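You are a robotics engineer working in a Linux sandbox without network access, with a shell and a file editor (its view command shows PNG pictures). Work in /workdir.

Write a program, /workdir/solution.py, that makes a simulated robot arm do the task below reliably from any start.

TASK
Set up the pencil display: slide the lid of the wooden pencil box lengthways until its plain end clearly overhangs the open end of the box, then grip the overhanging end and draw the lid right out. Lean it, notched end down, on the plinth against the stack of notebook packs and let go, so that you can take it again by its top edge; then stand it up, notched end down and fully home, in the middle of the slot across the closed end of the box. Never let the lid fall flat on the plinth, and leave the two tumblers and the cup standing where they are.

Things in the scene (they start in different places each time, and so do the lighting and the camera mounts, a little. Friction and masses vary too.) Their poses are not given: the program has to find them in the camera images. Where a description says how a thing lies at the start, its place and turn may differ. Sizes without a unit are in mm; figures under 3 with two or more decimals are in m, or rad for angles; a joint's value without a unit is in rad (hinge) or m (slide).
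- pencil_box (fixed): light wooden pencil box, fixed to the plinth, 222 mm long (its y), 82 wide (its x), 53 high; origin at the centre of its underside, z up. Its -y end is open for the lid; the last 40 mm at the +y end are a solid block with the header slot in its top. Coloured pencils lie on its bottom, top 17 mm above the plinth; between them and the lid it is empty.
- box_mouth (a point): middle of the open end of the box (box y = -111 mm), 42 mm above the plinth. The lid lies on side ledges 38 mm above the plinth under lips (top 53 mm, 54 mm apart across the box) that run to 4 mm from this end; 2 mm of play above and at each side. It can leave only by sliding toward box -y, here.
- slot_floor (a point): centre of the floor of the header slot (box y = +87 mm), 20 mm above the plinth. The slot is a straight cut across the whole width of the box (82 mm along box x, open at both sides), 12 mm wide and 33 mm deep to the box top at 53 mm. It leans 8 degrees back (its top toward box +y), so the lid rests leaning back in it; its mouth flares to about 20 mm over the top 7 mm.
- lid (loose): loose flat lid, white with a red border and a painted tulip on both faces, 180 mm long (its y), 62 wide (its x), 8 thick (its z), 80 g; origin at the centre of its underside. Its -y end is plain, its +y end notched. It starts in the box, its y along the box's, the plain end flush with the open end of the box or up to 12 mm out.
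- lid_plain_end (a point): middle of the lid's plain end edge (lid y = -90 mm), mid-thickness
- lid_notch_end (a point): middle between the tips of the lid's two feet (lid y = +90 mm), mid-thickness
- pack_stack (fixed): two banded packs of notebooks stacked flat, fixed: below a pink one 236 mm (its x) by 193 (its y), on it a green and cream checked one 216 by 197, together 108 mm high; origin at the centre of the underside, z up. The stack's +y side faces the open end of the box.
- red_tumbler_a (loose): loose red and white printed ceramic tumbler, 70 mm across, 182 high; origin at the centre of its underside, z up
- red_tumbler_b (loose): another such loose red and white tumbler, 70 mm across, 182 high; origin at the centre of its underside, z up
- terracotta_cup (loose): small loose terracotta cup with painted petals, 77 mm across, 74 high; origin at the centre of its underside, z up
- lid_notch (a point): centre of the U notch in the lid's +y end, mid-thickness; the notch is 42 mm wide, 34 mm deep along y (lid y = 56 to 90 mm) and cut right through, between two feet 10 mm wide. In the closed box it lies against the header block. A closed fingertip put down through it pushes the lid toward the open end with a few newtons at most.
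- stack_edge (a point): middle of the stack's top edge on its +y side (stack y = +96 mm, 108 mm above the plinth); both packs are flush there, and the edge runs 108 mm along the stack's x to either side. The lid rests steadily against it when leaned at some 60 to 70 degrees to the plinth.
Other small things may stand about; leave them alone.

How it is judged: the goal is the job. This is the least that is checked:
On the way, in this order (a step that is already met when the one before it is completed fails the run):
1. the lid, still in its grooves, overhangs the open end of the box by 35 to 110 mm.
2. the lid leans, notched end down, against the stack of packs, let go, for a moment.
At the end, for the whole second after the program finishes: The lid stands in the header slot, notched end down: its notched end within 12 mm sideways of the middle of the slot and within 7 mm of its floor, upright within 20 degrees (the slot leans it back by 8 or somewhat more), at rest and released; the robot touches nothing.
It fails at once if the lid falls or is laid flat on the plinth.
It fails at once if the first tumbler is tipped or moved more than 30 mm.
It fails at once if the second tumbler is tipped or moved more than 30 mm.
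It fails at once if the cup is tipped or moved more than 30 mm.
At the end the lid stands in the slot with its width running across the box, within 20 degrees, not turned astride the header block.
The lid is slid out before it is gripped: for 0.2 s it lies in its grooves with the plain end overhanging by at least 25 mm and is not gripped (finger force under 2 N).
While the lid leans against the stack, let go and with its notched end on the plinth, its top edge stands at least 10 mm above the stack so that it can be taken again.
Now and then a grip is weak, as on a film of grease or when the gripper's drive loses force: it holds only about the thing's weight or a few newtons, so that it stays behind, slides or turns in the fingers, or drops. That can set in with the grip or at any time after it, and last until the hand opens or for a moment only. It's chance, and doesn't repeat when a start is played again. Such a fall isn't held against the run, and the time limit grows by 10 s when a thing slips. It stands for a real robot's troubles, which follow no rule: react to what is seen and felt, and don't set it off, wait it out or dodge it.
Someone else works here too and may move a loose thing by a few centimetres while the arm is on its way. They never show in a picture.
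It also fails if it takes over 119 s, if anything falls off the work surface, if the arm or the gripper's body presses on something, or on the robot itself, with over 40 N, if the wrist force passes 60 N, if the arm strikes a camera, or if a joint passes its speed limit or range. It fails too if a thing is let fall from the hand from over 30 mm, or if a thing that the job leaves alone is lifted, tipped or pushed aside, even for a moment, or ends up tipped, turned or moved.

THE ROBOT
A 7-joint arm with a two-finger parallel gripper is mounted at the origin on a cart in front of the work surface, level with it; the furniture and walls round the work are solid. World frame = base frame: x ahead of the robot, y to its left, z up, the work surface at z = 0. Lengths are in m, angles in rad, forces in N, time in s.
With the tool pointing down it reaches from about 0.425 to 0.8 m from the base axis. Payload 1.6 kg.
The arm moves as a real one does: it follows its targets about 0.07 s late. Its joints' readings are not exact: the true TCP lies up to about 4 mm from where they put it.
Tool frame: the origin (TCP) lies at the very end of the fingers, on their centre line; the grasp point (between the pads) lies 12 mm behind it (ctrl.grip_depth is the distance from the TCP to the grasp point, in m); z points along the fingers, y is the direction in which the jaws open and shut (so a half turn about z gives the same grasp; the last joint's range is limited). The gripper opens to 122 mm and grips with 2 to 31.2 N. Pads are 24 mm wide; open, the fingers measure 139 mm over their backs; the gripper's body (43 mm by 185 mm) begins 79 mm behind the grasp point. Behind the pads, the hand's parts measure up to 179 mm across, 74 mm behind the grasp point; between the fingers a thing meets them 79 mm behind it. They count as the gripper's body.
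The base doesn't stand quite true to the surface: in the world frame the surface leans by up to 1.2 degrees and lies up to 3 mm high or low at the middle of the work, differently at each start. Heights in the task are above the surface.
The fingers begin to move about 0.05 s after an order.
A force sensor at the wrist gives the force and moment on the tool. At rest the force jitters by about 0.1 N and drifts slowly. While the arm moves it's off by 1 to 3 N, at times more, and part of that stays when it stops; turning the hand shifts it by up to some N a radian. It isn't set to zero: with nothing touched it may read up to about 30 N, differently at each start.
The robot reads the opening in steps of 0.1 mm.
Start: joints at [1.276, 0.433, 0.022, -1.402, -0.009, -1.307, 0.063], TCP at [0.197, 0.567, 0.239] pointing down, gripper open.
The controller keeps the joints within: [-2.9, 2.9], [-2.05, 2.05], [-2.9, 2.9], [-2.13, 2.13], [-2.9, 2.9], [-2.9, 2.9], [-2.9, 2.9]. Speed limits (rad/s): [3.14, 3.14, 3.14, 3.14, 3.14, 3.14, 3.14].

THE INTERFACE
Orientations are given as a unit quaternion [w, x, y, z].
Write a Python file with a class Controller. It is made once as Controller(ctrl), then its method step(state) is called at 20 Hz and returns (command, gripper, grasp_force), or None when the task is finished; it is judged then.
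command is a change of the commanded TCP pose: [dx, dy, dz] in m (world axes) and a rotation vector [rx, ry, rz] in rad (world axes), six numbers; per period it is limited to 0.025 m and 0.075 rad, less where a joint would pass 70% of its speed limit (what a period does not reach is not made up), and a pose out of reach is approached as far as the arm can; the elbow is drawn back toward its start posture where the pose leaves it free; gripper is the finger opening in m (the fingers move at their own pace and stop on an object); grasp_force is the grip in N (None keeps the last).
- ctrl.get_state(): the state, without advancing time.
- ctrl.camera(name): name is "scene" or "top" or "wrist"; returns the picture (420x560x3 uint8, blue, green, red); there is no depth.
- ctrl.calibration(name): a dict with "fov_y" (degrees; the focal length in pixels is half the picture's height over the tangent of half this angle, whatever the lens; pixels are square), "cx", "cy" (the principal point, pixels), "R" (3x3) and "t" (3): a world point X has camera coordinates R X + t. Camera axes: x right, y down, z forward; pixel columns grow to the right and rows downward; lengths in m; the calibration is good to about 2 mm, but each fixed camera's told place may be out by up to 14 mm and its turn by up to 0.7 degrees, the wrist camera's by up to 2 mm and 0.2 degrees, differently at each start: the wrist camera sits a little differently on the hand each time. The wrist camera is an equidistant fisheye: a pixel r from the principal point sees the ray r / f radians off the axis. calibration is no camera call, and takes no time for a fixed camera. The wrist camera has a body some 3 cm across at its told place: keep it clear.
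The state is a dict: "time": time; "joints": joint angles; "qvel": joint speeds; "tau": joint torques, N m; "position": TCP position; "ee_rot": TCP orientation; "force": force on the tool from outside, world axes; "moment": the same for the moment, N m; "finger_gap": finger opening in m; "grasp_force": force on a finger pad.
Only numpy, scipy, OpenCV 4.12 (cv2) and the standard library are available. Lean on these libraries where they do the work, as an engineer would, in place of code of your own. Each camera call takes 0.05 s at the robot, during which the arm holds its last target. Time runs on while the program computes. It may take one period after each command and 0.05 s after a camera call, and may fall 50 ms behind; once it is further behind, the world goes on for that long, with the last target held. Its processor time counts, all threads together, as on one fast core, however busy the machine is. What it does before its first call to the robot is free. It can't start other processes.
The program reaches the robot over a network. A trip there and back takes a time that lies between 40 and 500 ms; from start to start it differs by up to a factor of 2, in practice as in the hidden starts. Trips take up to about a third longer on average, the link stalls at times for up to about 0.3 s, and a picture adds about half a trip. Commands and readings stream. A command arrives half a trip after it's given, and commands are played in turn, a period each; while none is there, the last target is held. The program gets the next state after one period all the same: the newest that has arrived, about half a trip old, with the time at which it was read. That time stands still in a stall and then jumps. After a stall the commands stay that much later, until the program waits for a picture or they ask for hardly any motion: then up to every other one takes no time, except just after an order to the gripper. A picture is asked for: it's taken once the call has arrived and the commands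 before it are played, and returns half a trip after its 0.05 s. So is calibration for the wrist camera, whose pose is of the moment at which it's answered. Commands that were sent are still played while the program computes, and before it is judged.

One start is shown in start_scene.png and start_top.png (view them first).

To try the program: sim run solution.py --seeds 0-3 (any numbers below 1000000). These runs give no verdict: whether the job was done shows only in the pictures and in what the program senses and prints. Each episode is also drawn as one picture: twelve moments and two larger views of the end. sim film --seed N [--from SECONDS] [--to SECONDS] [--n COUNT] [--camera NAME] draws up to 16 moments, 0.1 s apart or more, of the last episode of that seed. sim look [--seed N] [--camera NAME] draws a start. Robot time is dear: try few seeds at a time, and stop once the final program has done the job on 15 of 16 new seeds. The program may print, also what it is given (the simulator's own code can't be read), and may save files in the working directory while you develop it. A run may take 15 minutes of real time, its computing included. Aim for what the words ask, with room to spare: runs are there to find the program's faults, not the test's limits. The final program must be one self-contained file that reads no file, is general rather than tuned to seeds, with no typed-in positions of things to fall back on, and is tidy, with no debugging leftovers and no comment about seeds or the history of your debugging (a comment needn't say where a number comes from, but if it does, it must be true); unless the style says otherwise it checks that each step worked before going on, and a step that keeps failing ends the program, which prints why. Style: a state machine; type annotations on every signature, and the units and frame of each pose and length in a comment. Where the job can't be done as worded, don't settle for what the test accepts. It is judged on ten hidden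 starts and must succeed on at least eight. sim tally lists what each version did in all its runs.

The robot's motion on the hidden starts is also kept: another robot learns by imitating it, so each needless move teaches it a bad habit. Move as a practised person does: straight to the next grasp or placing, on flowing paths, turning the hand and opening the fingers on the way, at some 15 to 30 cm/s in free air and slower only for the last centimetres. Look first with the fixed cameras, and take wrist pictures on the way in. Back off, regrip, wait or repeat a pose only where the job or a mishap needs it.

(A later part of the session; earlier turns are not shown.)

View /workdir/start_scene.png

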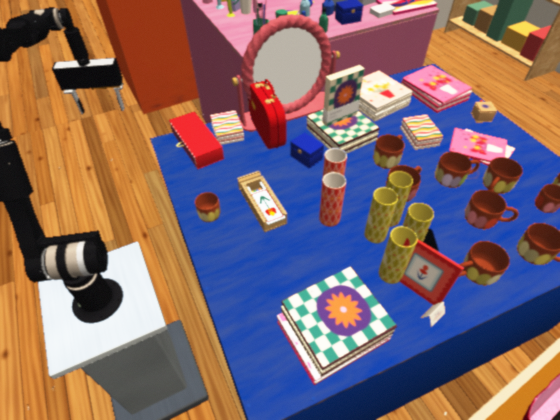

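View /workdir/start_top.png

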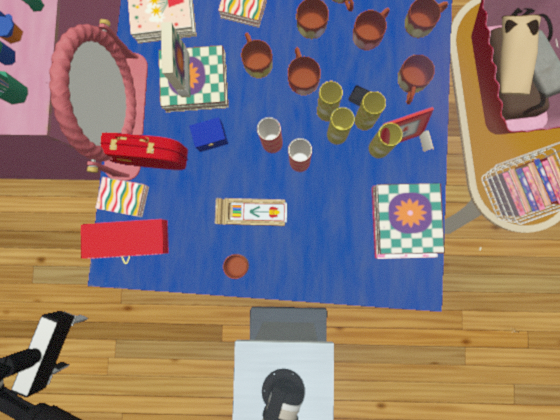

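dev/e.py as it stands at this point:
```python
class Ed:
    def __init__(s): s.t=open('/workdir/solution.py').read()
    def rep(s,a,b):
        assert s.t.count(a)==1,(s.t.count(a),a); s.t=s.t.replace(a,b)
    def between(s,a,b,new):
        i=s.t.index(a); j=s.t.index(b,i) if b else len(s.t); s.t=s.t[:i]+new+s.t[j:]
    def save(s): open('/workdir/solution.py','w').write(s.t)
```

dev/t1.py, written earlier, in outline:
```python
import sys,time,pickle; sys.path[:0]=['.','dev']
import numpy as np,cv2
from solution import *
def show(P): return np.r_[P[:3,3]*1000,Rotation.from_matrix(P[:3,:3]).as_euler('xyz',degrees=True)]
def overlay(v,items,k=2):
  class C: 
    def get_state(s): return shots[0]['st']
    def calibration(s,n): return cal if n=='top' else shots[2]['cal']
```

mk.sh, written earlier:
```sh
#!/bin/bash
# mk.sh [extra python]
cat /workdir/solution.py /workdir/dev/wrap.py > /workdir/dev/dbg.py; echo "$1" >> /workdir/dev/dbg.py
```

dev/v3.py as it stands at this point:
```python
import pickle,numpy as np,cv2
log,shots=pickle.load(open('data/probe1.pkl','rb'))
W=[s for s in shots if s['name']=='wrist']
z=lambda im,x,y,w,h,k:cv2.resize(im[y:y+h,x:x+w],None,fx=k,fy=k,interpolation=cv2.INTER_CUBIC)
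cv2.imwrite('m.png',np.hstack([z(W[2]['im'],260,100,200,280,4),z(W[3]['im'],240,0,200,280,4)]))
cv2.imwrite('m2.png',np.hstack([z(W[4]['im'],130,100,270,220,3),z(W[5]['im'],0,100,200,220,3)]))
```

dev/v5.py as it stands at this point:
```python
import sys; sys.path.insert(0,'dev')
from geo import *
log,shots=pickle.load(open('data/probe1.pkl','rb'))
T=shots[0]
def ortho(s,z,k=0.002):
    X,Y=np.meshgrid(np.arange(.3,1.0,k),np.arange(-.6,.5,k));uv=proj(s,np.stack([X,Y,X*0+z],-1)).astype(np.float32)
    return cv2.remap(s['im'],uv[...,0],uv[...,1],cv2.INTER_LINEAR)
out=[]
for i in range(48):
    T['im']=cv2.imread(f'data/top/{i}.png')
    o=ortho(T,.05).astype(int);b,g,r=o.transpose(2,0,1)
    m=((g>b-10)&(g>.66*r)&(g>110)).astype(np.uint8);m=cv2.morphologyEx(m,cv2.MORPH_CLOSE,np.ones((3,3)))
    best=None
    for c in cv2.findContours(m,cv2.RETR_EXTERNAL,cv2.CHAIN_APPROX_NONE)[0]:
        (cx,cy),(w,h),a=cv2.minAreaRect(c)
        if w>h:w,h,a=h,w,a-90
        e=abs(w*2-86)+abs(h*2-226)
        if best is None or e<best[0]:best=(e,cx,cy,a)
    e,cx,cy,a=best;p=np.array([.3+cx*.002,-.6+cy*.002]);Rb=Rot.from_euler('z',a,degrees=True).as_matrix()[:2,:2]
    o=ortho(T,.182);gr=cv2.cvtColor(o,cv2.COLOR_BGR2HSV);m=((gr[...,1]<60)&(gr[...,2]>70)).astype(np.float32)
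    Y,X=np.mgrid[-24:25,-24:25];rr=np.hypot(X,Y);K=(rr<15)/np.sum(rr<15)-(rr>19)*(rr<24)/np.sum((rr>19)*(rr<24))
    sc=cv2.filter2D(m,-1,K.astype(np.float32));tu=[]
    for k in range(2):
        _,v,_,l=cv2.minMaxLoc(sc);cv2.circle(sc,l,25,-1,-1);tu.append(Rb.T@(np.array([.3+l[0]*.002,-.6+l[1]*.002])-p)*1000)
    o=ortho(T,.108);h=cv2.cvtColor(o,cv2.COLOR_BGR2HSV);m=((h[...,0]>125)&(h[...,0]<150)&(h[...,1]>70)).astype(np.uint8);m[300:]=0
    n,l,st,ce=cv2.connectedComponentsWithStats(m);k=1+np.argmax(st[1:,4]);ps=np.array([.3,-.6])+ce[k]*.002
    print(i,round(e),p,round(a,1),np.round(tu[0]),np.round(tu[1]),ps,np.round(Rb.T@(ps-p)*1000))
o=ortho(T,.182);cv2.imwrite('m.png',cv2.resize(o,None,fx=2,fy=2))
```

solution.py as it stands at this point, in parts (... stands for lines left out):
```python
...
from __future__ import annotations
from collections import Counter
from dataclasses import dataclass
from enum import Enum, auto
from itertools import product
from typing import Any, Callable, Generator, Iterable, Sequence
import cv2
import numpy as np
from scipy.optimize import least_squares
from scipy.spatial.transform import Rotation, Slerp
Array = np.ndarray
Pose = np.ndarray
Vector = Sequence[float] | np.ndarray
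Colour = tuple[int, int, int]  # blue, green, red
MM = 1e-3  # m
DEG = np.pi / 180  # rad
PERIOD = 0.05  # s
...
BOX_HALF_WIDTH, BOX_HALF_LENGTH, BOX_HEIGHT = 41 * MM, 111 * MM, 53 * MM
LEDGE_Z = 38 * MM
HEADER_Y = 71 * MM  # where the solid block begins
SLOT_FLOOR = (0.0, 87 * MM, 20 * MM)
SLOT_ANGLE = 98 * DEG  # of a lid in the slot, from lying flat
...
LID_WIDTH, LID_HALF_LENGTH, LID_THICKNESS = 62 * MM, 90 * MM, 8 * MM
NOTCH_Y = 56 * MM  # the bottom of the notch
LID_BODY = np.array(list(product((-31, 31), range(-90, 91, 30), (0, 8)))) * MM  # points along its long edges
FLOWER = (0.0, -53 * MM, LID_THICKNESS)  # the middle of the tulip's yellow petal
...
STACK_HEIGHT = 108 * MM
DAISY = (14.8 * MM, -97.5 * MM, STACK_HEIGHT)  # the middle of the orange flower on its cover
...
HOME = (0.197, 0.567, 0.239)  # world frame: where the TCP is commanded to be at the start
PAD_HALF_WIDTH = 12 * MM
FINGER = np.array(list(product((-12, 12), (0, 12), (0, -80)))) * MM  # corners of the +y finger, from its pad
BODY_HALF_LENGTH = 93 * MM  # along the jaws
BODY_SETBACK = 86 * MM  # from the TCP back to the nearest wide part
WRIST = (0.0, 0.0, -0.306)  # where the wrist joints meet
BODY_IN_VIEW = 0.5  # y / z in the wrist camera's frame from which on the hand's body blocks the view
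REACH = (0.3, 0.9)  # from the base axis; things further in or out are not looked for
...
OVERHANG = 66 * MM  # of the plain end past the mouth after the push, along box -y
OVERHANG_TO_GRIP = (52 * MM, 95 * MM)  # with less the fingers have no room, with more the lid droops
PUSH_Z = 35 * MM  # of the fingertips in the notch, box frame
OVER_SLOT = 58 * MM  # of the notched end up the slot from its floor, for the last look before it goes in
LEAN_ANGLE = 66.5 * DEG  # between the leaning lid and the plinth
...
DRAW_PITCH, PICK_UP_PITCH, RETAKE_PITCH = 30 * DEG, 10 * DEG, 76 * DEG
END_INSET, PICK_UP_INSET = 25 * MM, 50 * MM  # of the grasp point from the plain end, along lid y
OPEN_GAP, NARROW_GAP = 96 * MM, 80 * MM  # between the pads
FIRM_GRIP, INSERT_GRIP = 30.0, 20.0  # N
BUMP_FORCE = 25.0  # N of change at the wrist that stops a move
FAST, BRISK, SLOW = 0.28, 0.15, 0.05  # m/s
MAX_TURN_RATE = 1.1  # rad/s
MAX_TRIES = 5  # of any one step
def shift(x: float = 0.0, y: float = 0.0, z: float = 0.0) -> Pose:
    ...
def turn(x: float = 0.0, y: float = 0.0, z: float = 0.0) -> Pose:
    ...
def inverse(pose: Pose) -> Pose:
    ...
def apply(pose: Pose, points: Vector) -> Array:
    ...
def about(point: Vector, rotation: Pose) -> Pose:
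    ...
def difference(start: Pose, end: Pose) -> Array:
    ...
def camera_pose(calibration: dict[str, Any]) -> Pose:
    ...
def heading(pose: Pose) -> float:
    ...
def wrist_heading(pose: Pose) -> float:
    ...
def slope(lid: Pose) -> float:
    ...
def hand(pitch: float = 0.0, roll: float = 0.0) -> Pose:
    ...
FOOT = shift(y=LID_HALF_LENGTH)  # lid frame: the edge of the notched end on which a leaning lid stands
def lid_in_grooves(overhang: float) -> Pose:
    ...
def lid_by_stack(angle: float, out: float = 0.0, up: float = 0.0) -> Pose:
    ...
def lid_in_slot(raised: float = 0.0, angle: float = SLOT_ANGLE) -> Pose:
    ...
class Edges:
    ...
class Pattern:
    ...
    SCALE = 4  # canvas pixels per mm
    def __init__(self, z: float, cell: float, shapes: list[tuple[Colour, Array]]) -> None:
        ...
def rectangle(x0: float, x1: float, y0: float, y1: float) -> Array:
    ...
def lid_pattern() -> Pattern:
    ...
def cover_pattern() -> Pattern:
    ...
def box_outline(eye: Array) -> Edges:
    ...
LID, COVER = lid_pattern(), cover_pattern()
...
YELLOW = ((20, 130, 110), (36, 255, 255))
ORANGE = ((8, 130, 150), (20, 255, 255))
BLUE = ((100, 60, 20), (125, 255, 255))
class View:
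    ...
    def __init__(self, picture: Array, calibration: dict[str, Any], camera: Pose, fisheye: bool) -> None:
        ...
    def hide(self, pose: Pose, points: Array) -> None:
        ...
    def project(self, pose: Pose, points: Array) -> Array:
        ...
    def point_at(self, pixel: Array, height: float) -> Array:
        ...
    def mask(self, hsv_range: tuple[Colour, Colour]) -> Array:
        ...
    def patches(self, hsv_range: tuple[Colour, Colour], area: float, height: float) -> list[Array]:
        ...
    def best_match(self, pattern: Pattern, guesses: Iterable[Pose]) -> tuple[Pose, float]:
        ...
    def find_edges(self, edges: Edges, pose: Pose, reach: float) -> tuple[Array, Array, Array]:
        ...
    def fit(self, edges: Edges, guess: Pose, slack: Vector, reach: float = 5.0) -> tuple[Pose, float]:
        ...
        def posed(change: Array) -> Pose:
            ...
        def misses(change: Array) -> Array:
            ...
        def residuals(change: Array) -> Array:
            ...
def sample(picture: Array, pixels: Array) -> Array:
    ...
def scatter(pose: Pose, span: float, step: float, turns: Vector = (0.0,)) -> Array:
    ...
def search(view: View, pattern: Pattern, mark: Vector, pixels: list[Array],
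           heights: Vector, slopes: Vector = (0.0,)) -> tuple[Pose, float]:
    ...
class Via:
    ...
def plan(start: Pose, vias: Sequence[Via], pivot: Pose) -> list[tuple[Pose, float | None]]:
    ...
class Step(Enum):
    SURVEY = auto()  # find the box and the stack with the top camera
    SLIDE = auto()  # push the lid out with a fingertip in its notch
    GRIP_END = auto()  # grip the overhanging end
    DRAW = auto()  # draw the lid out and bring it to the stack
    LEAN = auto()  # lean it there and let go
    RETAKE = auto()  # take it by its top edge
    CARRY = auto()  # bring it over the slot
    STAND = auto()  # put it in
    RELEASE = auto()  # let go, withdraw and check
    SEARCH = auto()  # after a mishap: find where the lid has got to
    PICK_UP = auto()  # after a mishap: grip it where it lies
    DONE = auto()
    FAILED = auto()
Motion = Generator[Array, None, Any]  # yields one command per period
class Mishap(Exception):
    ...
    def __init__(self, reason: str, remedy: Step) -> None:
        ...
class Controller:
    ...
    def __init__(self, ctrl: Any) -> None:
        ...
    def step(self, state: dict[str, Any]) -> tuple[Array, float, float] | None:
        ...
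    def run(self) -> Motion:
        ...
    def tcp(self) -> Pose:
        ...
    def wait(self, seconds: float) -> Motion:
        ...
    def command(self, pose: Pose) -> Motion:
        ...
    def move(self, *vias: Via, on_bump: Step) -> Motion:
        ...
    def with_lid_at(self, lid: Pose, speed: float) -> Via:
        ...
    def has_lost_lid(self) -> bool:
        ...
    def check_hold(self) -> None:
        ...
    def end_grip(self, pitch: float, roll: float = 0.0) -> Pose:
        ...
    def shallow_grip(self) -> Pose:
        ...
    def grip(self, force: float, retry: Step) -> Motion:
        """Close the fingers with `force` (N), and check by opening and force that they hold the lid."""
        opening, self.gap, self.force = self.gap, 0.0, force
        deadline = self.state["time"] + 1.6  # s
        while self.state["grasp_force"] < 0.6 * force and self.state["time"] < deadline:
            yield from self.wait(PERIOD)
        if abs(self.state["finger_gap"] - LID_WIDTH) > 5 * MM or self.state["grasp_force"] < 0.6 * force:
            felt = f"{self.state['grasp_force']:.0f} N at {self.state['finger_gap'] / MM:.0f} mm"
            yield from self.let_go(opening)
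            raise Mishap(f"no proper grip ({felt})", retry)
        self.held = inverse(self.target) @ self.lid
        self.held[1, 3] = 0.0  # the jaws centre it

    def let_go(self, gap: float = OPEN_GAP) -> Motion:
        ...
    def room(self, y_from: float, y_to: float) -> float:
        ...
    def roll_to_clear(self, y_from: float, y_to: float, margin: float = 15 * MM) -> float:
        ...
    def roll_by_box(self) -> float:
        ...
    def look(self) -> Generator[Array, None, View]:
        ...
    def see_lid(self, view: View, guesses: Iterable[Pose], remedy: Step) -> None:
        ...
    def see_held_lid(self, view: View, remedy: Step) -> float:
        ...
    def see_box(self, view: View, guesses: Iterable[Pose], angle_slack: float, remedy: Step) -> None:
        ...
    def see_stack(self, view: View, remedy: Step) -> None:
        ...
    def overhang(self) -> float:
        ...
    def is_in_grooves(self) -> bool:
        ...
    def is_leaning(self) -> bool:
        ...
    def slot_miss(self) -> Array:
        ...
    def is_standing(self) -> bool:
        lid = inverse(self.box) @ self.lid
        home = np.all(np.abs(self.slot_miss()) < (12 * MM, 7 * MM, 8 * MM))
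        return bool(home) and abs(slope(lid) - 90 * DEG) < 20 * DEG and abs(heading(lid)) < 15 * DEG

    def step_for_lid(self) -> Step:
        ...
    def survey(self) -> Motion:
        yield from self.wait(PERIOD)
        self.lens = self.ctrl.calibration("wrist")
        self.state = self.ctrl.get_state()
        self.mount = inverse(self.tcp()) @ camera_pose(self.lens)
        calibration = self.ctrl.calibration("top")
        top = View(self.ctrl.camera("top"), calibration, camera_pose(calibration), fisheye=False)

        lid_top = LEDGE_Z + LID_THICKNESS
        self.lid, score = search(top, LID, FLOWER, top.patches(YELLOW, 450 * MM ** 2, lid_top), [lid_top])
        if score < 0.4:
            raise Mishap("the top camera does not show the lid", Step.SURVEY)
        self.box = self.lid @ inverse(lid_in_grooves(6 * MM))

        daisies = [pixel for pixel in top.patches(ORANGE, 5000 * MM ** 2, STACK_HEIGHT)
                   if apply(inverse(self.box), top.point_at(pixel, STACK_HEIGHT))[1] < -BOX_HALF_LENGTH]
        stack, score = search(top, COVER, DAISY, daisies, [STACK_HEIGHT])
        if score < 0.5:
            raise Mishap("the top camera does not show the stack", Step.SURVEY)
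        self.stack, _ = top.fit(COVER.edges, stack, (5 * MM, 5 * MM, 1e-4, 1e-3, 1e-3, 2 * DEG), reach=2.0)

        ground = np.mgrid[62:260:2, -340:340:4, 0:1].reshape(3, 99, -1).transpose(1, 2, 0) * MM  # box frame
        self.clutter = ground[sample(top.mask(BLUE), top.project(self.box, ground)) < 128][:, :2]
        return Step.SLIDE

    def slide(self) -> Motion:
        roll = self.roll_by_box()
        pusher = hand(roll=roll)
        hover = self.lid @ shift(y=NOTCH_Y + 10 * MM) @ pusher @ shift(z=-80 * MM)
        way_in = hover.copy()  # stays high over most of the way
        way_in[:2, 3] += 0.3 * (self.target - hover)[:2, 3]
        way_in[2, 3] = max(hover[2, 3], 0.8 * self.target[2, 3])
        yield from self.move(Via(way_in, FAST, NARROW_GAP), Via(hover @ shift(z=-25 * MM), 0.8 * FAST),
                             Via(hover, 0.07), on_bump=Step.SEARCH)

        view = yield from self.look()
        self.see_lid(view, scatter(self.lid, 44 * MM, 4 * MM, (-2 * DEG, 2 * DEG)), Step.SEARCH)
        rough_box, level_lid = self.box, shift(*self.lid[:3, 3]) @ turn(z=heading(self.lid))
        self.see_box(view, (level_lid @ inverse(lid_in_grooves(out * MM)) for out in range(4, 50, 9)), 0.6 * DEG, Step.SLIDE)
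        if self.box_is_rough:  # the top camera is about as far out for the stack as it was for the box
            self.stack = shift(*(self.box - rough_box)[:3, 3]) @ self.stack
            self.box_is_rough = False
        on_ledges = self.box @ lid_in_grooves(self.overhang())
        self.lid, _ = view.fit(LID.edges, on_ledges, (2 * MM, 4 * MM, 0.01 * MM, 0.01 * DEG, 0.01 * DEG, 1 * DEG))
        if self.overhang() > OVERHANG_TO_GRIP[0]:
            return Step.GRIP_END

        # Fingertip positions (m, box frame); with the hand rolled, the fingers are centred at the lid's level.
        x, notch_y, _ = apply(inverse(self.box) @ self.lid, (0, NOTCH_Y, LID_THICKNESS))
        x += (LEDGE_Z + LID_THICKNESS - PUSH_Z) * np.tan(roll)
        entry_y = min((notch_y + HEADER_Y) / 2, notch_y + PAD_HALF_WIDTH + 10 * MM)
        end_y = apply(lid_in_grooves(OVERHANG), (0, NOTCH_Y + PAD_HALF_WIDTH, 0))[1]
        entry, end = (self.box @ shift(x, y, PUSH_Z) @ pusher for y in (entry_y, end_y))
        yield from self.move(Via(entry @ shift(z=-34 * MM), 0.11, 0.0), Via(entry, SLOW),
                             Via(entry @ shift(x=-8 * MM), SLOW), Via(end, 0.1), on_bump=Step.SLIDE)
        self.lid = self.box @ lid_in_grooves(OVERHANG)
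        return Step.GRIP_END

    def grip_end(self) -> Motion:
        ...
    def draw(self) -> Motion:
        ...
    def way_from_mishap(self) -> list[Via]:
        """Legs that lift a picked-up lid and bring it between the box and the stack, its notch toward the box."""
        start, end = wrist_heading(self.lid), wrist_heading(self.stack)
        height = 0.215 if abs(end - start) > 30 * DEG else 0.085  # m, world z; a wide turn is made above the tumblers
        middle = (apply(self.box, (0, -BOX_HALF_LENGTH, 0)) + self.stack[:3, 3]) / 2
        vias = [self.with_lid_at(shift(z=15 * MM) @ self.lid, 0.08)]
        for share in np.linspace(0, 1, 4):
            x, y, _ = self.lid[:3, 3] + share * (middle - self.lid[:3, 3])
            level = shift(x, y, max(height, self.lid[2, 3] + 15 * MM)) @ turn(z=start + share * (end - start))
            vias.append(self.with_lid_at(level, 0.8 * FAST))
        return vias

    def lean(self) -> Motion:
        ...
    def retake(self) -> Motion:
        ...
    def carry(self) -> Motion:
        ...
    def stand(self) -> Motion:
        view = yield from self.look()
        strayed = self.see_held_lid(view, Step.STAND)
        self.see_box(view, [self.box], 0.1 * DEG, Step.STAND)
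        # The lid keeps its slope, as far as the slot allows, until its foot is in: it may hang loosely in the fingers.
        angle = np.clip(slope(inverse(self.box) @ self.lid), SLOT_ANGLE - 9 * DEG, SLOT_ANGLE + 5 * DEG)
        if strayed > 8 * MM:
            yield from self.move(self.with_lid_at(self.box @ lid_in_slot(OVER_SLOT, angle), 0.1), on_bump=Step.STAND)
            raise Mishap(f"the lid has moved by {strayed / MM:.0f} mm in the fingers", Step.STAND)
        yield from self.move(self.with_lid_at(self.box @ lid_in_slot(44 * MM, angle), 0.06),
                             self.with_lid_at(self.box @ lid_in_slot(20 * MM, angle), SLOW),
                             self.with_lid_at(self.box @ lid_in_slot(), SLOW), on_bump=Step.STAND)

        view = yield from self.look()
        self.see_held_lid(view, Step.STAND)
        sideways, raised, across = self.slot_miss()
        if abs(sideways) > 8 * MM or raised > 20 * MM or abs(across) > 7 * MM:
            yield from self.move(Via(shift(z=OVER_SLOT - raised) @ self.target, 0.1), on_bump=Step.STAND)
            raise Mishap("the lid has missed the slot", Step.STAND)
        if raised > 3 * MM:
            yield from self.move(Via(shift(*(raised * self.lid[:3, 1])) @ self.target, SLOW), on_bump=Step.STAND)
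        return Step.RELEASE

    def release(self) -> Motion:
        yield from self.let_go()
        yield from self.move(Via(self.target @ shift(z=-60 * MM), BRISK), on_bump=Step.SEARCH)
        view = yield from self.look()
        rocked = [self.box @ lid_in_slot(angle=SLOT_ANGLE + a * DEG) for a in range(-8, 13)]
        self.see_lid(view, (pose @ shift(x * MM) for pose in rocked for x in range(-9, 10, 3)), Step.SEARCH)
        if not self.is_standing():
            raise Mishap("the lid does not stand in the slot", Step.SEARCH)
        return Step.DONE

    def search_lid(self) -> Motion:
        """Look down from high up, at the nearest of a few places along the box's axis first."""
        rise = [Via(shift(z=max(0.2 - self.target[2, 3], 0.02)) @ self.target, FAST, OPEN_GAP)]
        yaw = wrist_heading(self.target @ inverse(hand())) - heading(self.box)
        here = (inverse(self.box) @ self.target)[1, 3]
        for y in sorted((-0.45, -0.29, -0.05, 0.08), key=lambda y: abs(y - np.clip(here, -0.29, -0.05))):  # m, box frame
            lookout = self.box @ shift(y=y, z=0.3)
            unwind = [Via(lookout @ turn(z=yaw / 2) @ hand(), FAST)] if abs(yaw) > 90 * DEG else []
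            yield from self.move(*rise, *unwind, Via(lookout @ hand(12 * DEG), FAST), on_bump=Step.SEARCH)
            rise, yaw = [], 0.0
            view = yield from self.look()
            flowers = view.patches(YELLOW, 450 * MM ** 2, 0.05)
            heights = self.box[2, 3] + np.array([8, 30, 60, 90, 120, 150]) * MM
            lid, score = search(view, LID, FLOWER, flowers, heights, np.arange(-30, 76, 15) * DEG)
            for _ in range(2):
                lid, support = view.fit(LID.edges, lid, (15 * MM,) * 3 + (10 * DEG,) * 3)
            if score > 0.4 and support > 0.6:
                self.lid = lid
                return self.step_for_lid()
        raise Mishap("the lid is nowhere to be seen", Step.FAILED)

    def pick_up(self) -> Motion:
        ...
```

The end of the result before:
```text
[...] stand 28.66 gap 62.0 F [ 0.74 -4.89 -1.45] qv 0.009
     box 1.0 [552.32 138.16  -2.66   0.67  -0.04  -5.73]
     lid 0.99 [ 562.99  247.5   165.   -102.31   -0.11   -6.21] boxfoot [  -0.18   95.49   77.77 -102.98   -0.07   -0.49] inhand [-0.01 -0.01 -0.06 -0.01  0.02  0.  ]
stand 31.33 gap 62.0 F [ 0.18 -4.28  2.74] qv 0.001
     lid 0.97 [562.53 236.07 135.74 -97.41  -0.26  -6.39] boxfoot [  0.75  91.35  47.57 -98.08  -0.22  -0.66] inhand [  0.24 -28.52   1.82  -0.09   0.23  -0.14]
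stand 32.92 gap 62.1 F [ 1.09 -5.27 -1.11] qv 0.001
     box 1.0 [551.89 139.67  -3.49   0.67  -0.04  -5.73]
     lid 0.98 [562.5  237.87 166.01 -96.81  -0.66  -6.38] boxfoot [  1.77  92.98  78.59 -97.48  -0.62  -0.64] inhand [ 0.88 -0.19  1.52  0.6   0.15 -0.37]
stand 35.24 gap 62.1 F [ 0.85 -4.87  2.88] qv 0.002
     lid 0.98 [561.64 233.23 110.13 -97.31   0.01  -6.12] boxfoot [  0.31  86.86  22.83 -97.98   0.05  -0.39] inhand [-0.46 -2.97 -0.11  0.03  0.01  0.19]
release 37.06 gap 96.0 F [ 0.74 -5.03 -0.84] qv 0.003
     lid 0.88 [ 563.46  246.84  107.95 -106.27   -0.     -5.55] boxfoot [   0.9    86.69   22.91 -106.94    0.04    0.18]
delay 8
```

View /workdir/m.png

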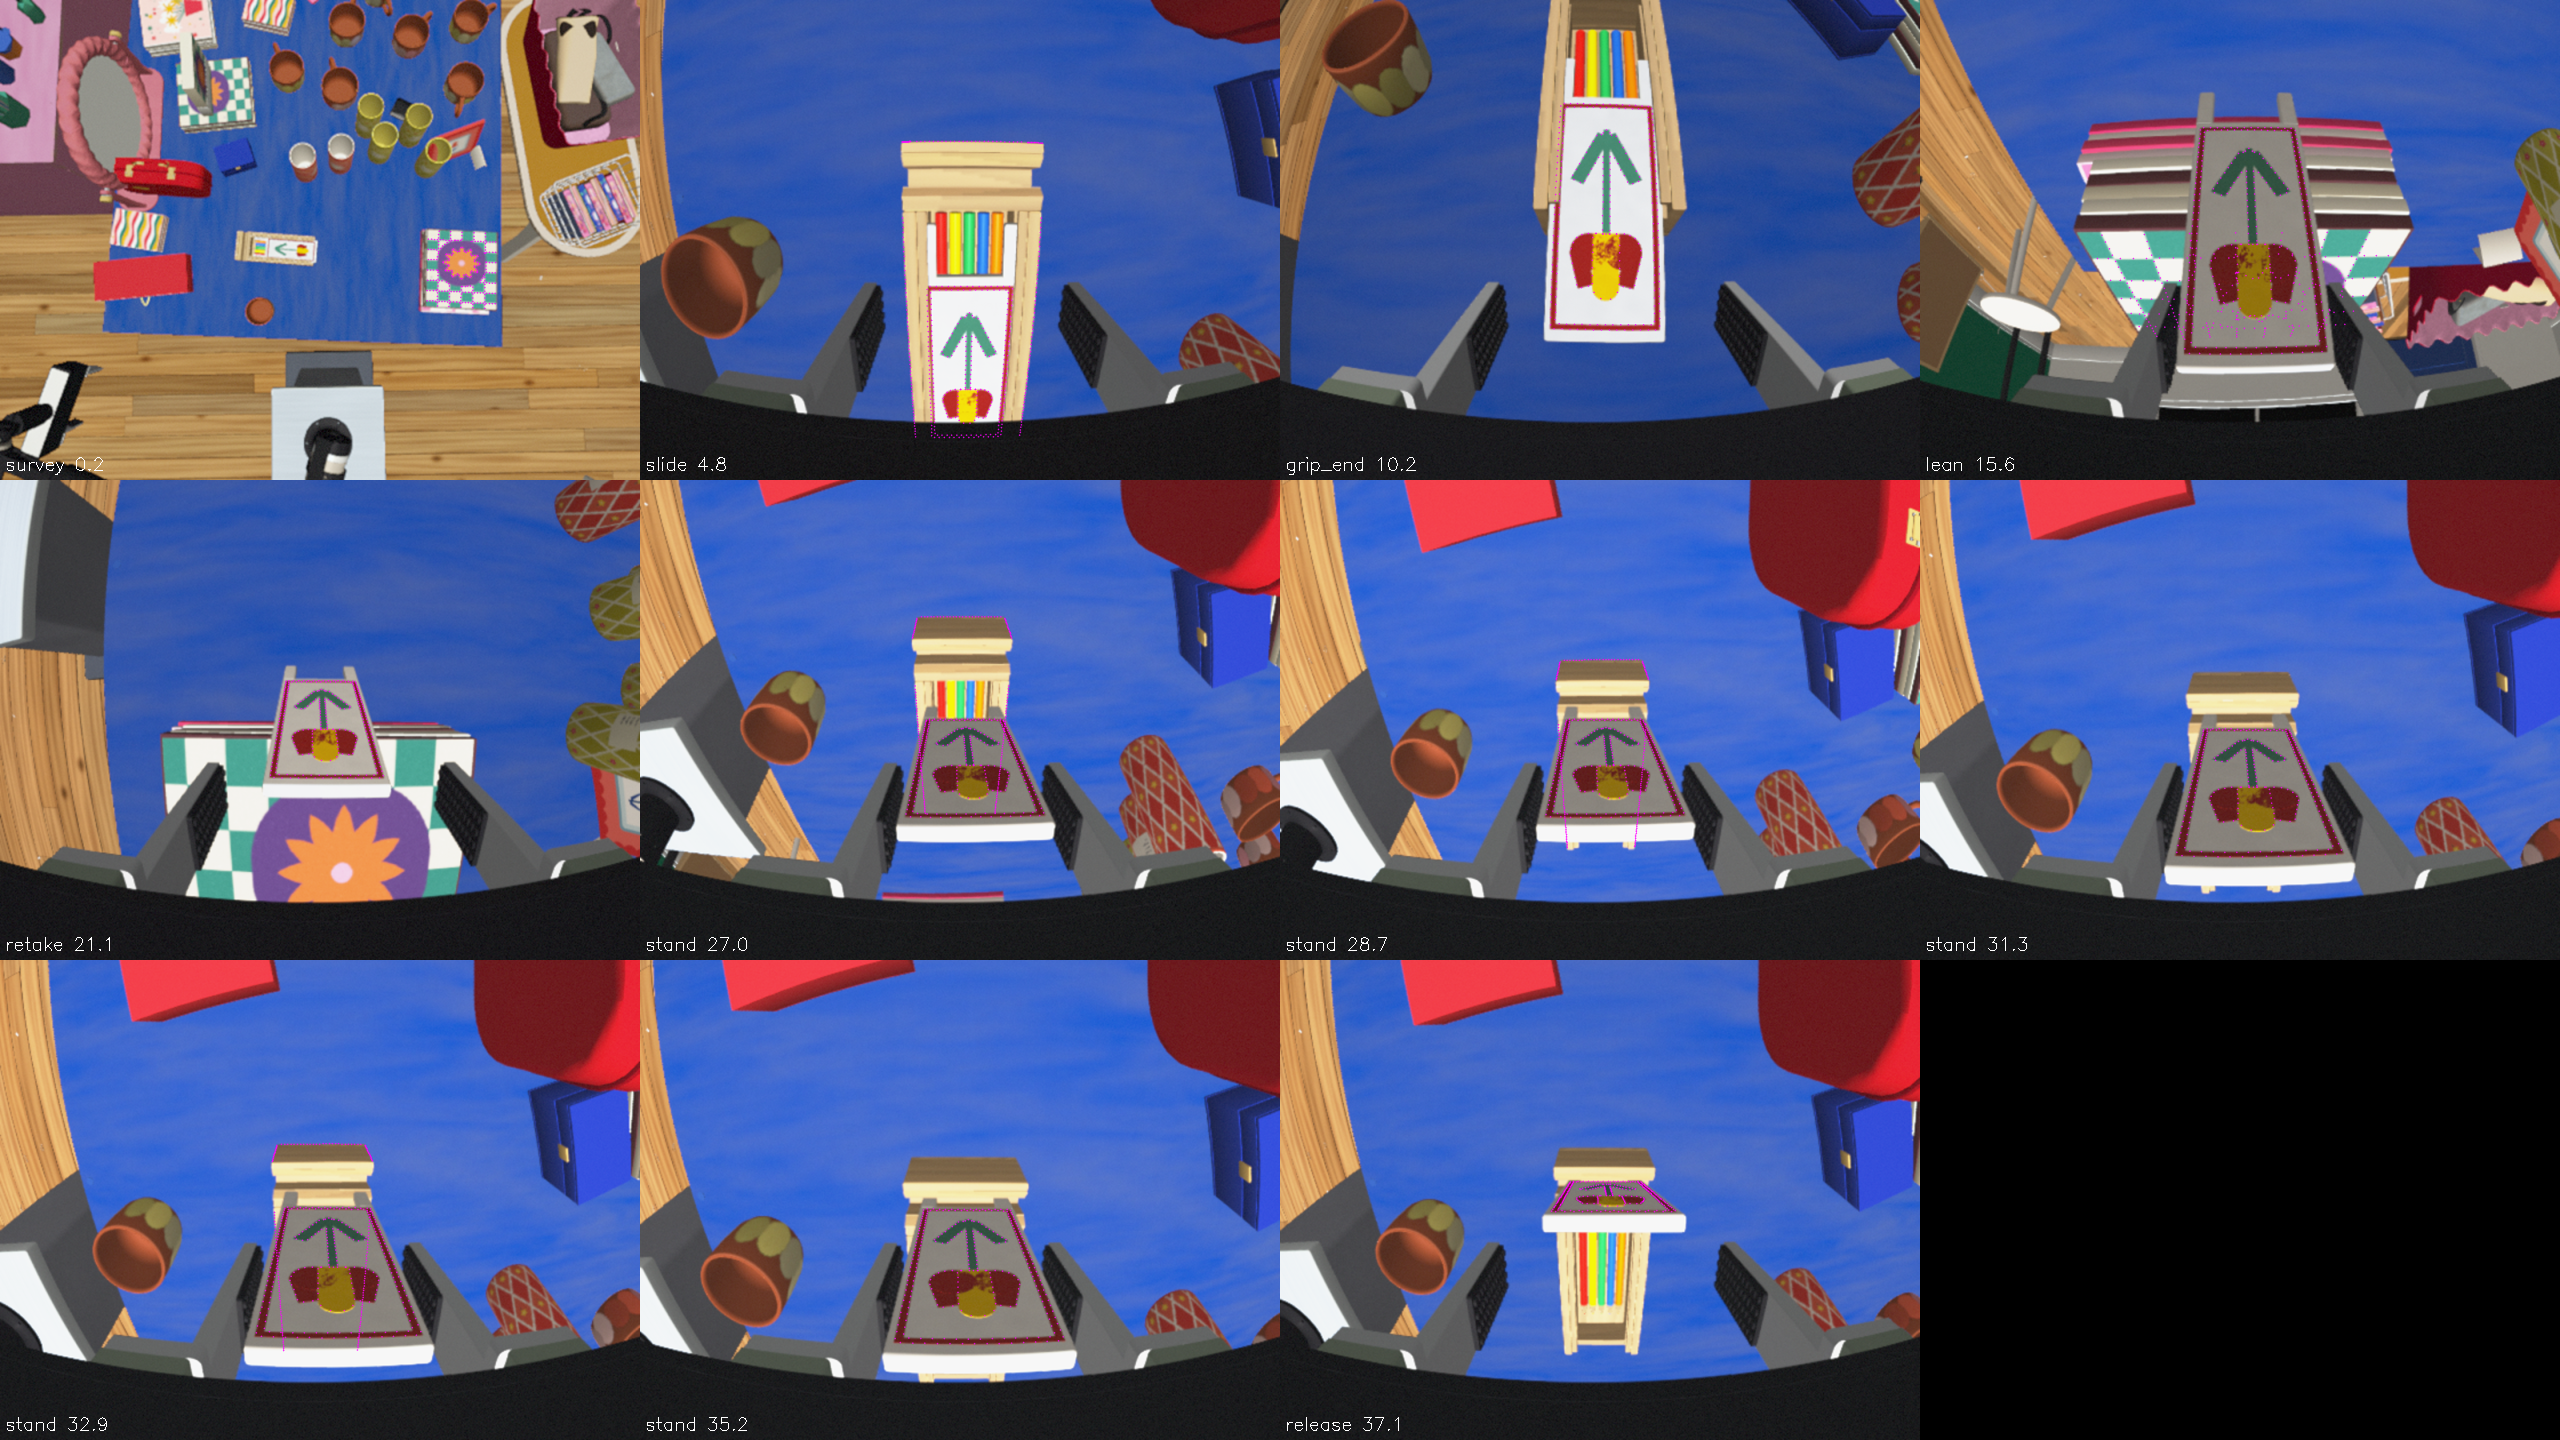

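```bash
cd /workdir; cat > dev/ed6.py <<'EOF'
from e import Ed
e=Ed();rep=e.rep
rep('''        return bool(home) and abs(slope(lid) - 90 * DEG) < 20 * DEG and abs(heading(lid)) < 15 * DEG
''','''        upright, across = -lid[2, 1] > np.cos(20 * DEG), abs(lid[0, 0]) > np.cos(15 * DEG)
        return bool(home and upright and across)
''')
rep('''        yield from self.move(Via(self.target @ shift(z=-60 * MM), BRISK), on_bump=Step.SEARCH)
''','''        self.lid = self.box @ lid_in_slot()
        yield from self.move(Via(self.end_grip(RETAKE_PITCH) @ shift(z=-60 * MM), BRISK), on_bump=Step.SEARCH)
''')
rep("if strayed > 8 * MM:","if strayed > 12 * MM:")
rep('''        deadline = self.state["time"] + 1.6  # s
        while self.state["grasp_force"] < 0.6 * force and self.state["time"] < deadline:
            yield from self.wait(PERIOD)
''','''        deadline = self.state["time"] + 2.5  # s
        while self.state["grasp_force"] < 0.6 * force and self.state["time"] < deadline:
            if self.state["finger_gap"] < LID_WIDTH + 5 * MM:
                deadline = min(deadline, self.state["time"] + 0.4)
            yield from self.wait(PERIOD)
''')
e.between("        hover = self.lid @ shift(y=NOTCH_Y","        # Fingertip positions",'''        hover = self.lid @ shift(y=NOTCH_Y + 10 * MM) @ pusher @ shift(z=-80 * MM)
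        above = hover @ shift(z=-25 * MM)
        if self.target[2, 3] < above[2, 3]:
            way_in = Via(shift(z=above[2, 3] - self.target[2, 3]) @ self.target, BRISK)
        else:  # stay high over most of the way
            way_in = Via(shift(*((self.target - above)[:3, 3] * (0.3, 0.3, 0.55))) @ above, FAST, NARROW_GAP)
        yield from self.move(way_in, Via(above, FAST, NARROW_GAP), Via(hover, 0.07), on_bump=Step.SEARCH)

        view = yield from self.look()
        self.see_lid(view, scatter(self.lid, 44 * MM, 4 * MM, (-2 * DEG, 2 * DEG)), Step.SEARCH)
        if self.box_is_rough:
            rough_box, level_lid = self.box, shift(*self.lid[:3, 3]) @ turn(z=heading(self.lid))
            guesses = [level_lid @ inverse(lid_in_grooves(out * MM)) for out in range(4, 60, 9)]
            self.see_box(view, guesses, 0.6 * DEG, Step.SLIDE)
            self.stack = shift(*(self.box - rough_box)[:3, 3]) @ self.stack  # the top camera errs alike for both
            self.box_is_rough = False
        if self.step_for_lid() is not Step.SLIDE:
            return self.step_for_lid()
        on_ledges = self.box @ lid_in_grooves(self.overhang())
        self.lid, _ = view.fit(LID.edges, on_ledges, (2 * MM, 4 * MM, 0.01 * MM, 0.01 * DEG, 0.01 * DEG, 1 * DEG))

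''')
rep("@ self.target, FAST, OPEN_GAP)]\n        yaw","@ self.target, FAST)]\n        yaw")
rep("Via(lookout @ hand(12 * DEG), FAST), on_bump","Via(lookout @ hand(12 * DEG), FAST, OPEN_GAP), on_bump")
rep("        vias = [self.with_lid_at(shift(z=15 * MM) @ self.lid, 0.08)]\n","        lift = 15 * MM + 30 * MM * abs(self.lid[2, 1])  # an upright lid may have its foot in the slot\n        vias = [self.with_lid_at(shift(z=lift) @ self.lid, 0.08)]\n")
rep("self.lid[2, 3] + 15 * MM))","self.lid[2, 3] + lift))")
rep('''        self.clutter = ground[sample(top.mask(BLUE), top.project(self.box, ground)) < 128][:, :2]
''','''        plinth = cv2.morphologyEx(top.mask(BLUE), cv2.MORPH_CLOSE, np.ones((3, 3), np.uint8))
        self.clutter = ground[sample(plinth, top.project(self.box, ground)) < 128][:, :2]
''')
e.save()
EOF
python3 dev/ed6.py
for s in $(seq 48 127); do f=$(sim look --seed $s --camera top | sed 's/picture: //'); mv $f data/top/$s.png; done
cat > dev/t7.py <<'EOF'
import sys; sys.path[:0]=['.','dev']
from t1 import *
import solution
log,shots=pickle.load(open('data/probe1.pkl','rb'))
class C: 
    grip_depth=.0115
    def get_state(s): return shots[0]['st']
    def calibration(s,n): return shots[0]['cal'] if n=='top' else shots[2]['cal']
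    def camera(s,n): return s.im
sc=[];o=solution.search
def se(*a):
    r=o(*a);sc.append(r[1]);return r
solution.search=se;rows=[]
for i in range(128):
    c=C();c.im=cv2.imread(f'data/top/{i}.png');k=Controller(c);sc.clear()
    try: list(k.survey())
    except Mishap as e: print(i,e);continue
    rows.append(np.r_[i,sc,show(k.box)[[0,1,5]],show(inverse(k.box)@k.stack)[[0,1,5]],k.room(-.2,.12)*1000,k.room(-.34,-.18)*1000,k.roll_by_box()/DEG,k.roll_to_clear(-.34,-.18)/DEG])
rows=np.array(rows);print(rows.min(0));print(rows.max(0));print(rows[(rows[:,9]<100)|(rows[:,10]<125)])
EOF
python3 dev/t7.py;  dev/mk.sh "FAULT=('draw',16,14,0.07,30)"; sim run dev/dbg.py --seeds 6; python3 dev/an.py
```

View /workdir/m.png

```text
71 the top camera does not show the stack
[   0.      0.79    0.91  421.69   86.63  -12.    -33.24 -424.38   -5.81   74.     96.      0.      0.  ]
[ 127.      0.88    0.98  673.94  281.14   11.5    34.49 -374.84    6.07 1000.   1000.     20.      8.  ]
[[   0.      0.84    0.98  607.54  148.48  -12.      7.34 -407.11    4.07   92.   1000.     14.      0.  ]
 [  24.      0.83    0.98  655.6   209.75   -1.    -22.84 -396.45    2.67   88.    148.     14.      0.  ]
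 [  47.      0.86    0.97  629.36  267.6    -8.5    19.01 -403.32    3.72   76.    180.     19.      0.  ]
 [  58.      0.85    0.96  564.75  198.66   -7.5   -18.17 -394.75    0.44   92.   1000.     14.      0.  ]
 [  68.      0.81    0.95  572.61  189.32    1.      6.88 -395.61   -4.14  124.    124.     12.      0.  ]
 [  77.      0.82    0.96  663.35  196.41   -3.5   -29.02 -399.99    2.03   80.    148.     17.      0.  ]
 [  82.      0.83    0.93  598.75  242.58    9.5   -10.33 -384.     -0.11  136.    116.      5.      0.  ]
 [  87.      0.85    0.96  609.94  264.29   -1.     -9.69 -386.21    4.38  124.    122.     12.      0.  ]
 [  92.      0.82    0.97  673.94  188.42   -3.    -13.72 -396.23   -3.67   74.     96.     20.      8.  ]
 [ 118.      0.82    0.95  623.17  159.62   -7.5    29.04 -395.86   -5.24   84.    216.     15.      0.  ]
 [ 119.      0.83    0.96  611.17  125.24   -7.5   -12.58 -391.97   -3.42   98.    224.     14.      0.  ]
 [ 122.      0.86    0.97  673.86  201.15   -5.5   -13.42 -390.46   -5.5    88.    100.     14.      6.  ]
 [ 123.      0.82    0.98  644.88  277.23   -9.5    -4.38 -394.39    1.06   84.    156.     15.      0.  ]
 [ 125.      0.82    0.98  635.28  260.58   -7.5     9.94 -409.76   -0.1    96.    182.     14.      0.  ]]
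seed 6: ran (41.83 s, 2.14 s of it while the program computed)
  peaks (forces smoothed over 0.04 s; joint_speed as a share of its limit): {'wrist_N': 6.57, 'joint_speed': 0.31}
  printed:
    13.9 s, DRAW: the lid has slipped out of the fingers; next: SEARCH.
    The lid stands in the slot.
    saved /workdir/data/run_92195176.pkl box [632.7, 86.3, 0.6, -0.0, 0.1, -3.7]
    lean [0.4, 44.4, -2.1, -65.3, -0.0, -0.4] final [-0.0, 86.3, 20.6, -107.1, 0.7, 0.0]
    support c:0.98 b:1.00 l:0.80 l:0.93 l:0.98 l:0.97 c:0.97 l:0.97 l:1.00 b:1.00 l:0.98 l:0.99 l:0.94 roll 14 0 room 0.12
    dF {'slide': 4.5, 'grip_end': 4.1, 'draw': 7.8, 'search_lid': 3.1, 'pick_up': 5.0, 'lean': 6.0, 'retake': 6.7, 'carry': 4.5, 'stand': 3.4, 'release': 5.2}
    qv [0.006, 0.01, 0.005, 0.026, 0.022, 0.026, 0.008, 0.001, 0.003]
seed 6 drawn, picture: /workdir/pics/film_11_6.png
1 run
survey 0.17 gap 121.9 F [-2.53  5.84  1.67] qv 0.038
     cover 0.98 [ 610.79 -310.8     0.     -0.      0.     -7.89]
slide 4.71 gap 80.0 F [-2.74  5.99  2.52] qv 0.006
     box 1.0 [634.42  87.22   1.36  -0.01   0.09  -3.76]
     lid 0.8 [634.39  59.06  39.37  -0.01   0.09  -3.99] boxfoot [ 2.12 61.89 42.   -0.    0.   -0.23]
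grip_end 10.22 gap 96.0 F [-2.25  6.18  3.92] qv 0.01
     lid 0.93 [627.3   -1.69  38.48   0.7    0.72  -4.93] boxfoot [ 0.56  0.74 42.22  0.72  0.62 -1.17]
search_lid 16.19 gap 96.0 F [-2.42  5.95  2.7 ] qv 0.005
     lid 0.98 [623.28 -47.9   35.27   3.34   2.98  -4.42] boxfoot [ -0.81 -45.96  43.12   3.36   2.89  -0.66]
pick_up 19.82 gap 80.0 F [-2.46  6.54  2.81] qv 0.026
     lid 0.97 [621.85 -55.5   37.02   1.01   1.65  -4.71] boxfoot [ -1.6  -53.34  41.23   1.02   1.56  -0.94]
lean 25.27 gap 61.6 F [-2.57  4.53  0.66] qv 0.022
     cover 0.97 [ 610.29 -309.36    1.26   -0.31    0.7    -8.58]
     lid 0.97 [ 621.29 -271.27  151.21  -70.12    0.06   -7.79] stackfoot [  3.89  69.55  65.74 -69.83  -0.65   0.79] inhand [-0.09  8.87  3.01  0.58 -0.23  0.38]
retake 29.98 gap 96.0 F [-1.82  6.56  2.98] qv 0.026
     lid 1.0 [ 612.42 -302.32   80.86  -65.65    0.68   -8.98] stackfoot [  0.37  44.41  -2.14 -65.33  -0.02  -0.4 ]
stand 35.88 gap 61.8 F [-2.58  5.74  0.89] qv 0.008
     box 1.0 [632.71  86.29   0.55  -0.02   0.1   -3.75]
     lid 0.98 [642.64 194.   167.8  -98.07   0.33  -3.78] boxfoot [  2.2   99.43  77.61 -98.05   0.23  -0.03] inhand [ 0.04 -0.12  3.42 -0.07 -0.31  0.34]
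stand 38.19 gap 61.8 F [-2.5   6.7   5.61] qv 0.001
     lid 0.99 [639.24 181.65 112.15 -97.93   0.06  -3.66] boxfoot [  0.17  87.12  21.93 -97.92  -0.05   0.08] inhand [-0.11 -0.06  0.28  0.12 -0.07  0.04]
release 39.98 gap 96.0 F [-2.42  5.46  1.6 ] qv 0.003
     lid 0.94 [ 641.11  194.86  108.34 -107.07    0.85   -3.7 ] boxfoot [  -0.03   86.29   20.62 -107.05    0.75    0.05]
delay 7
```

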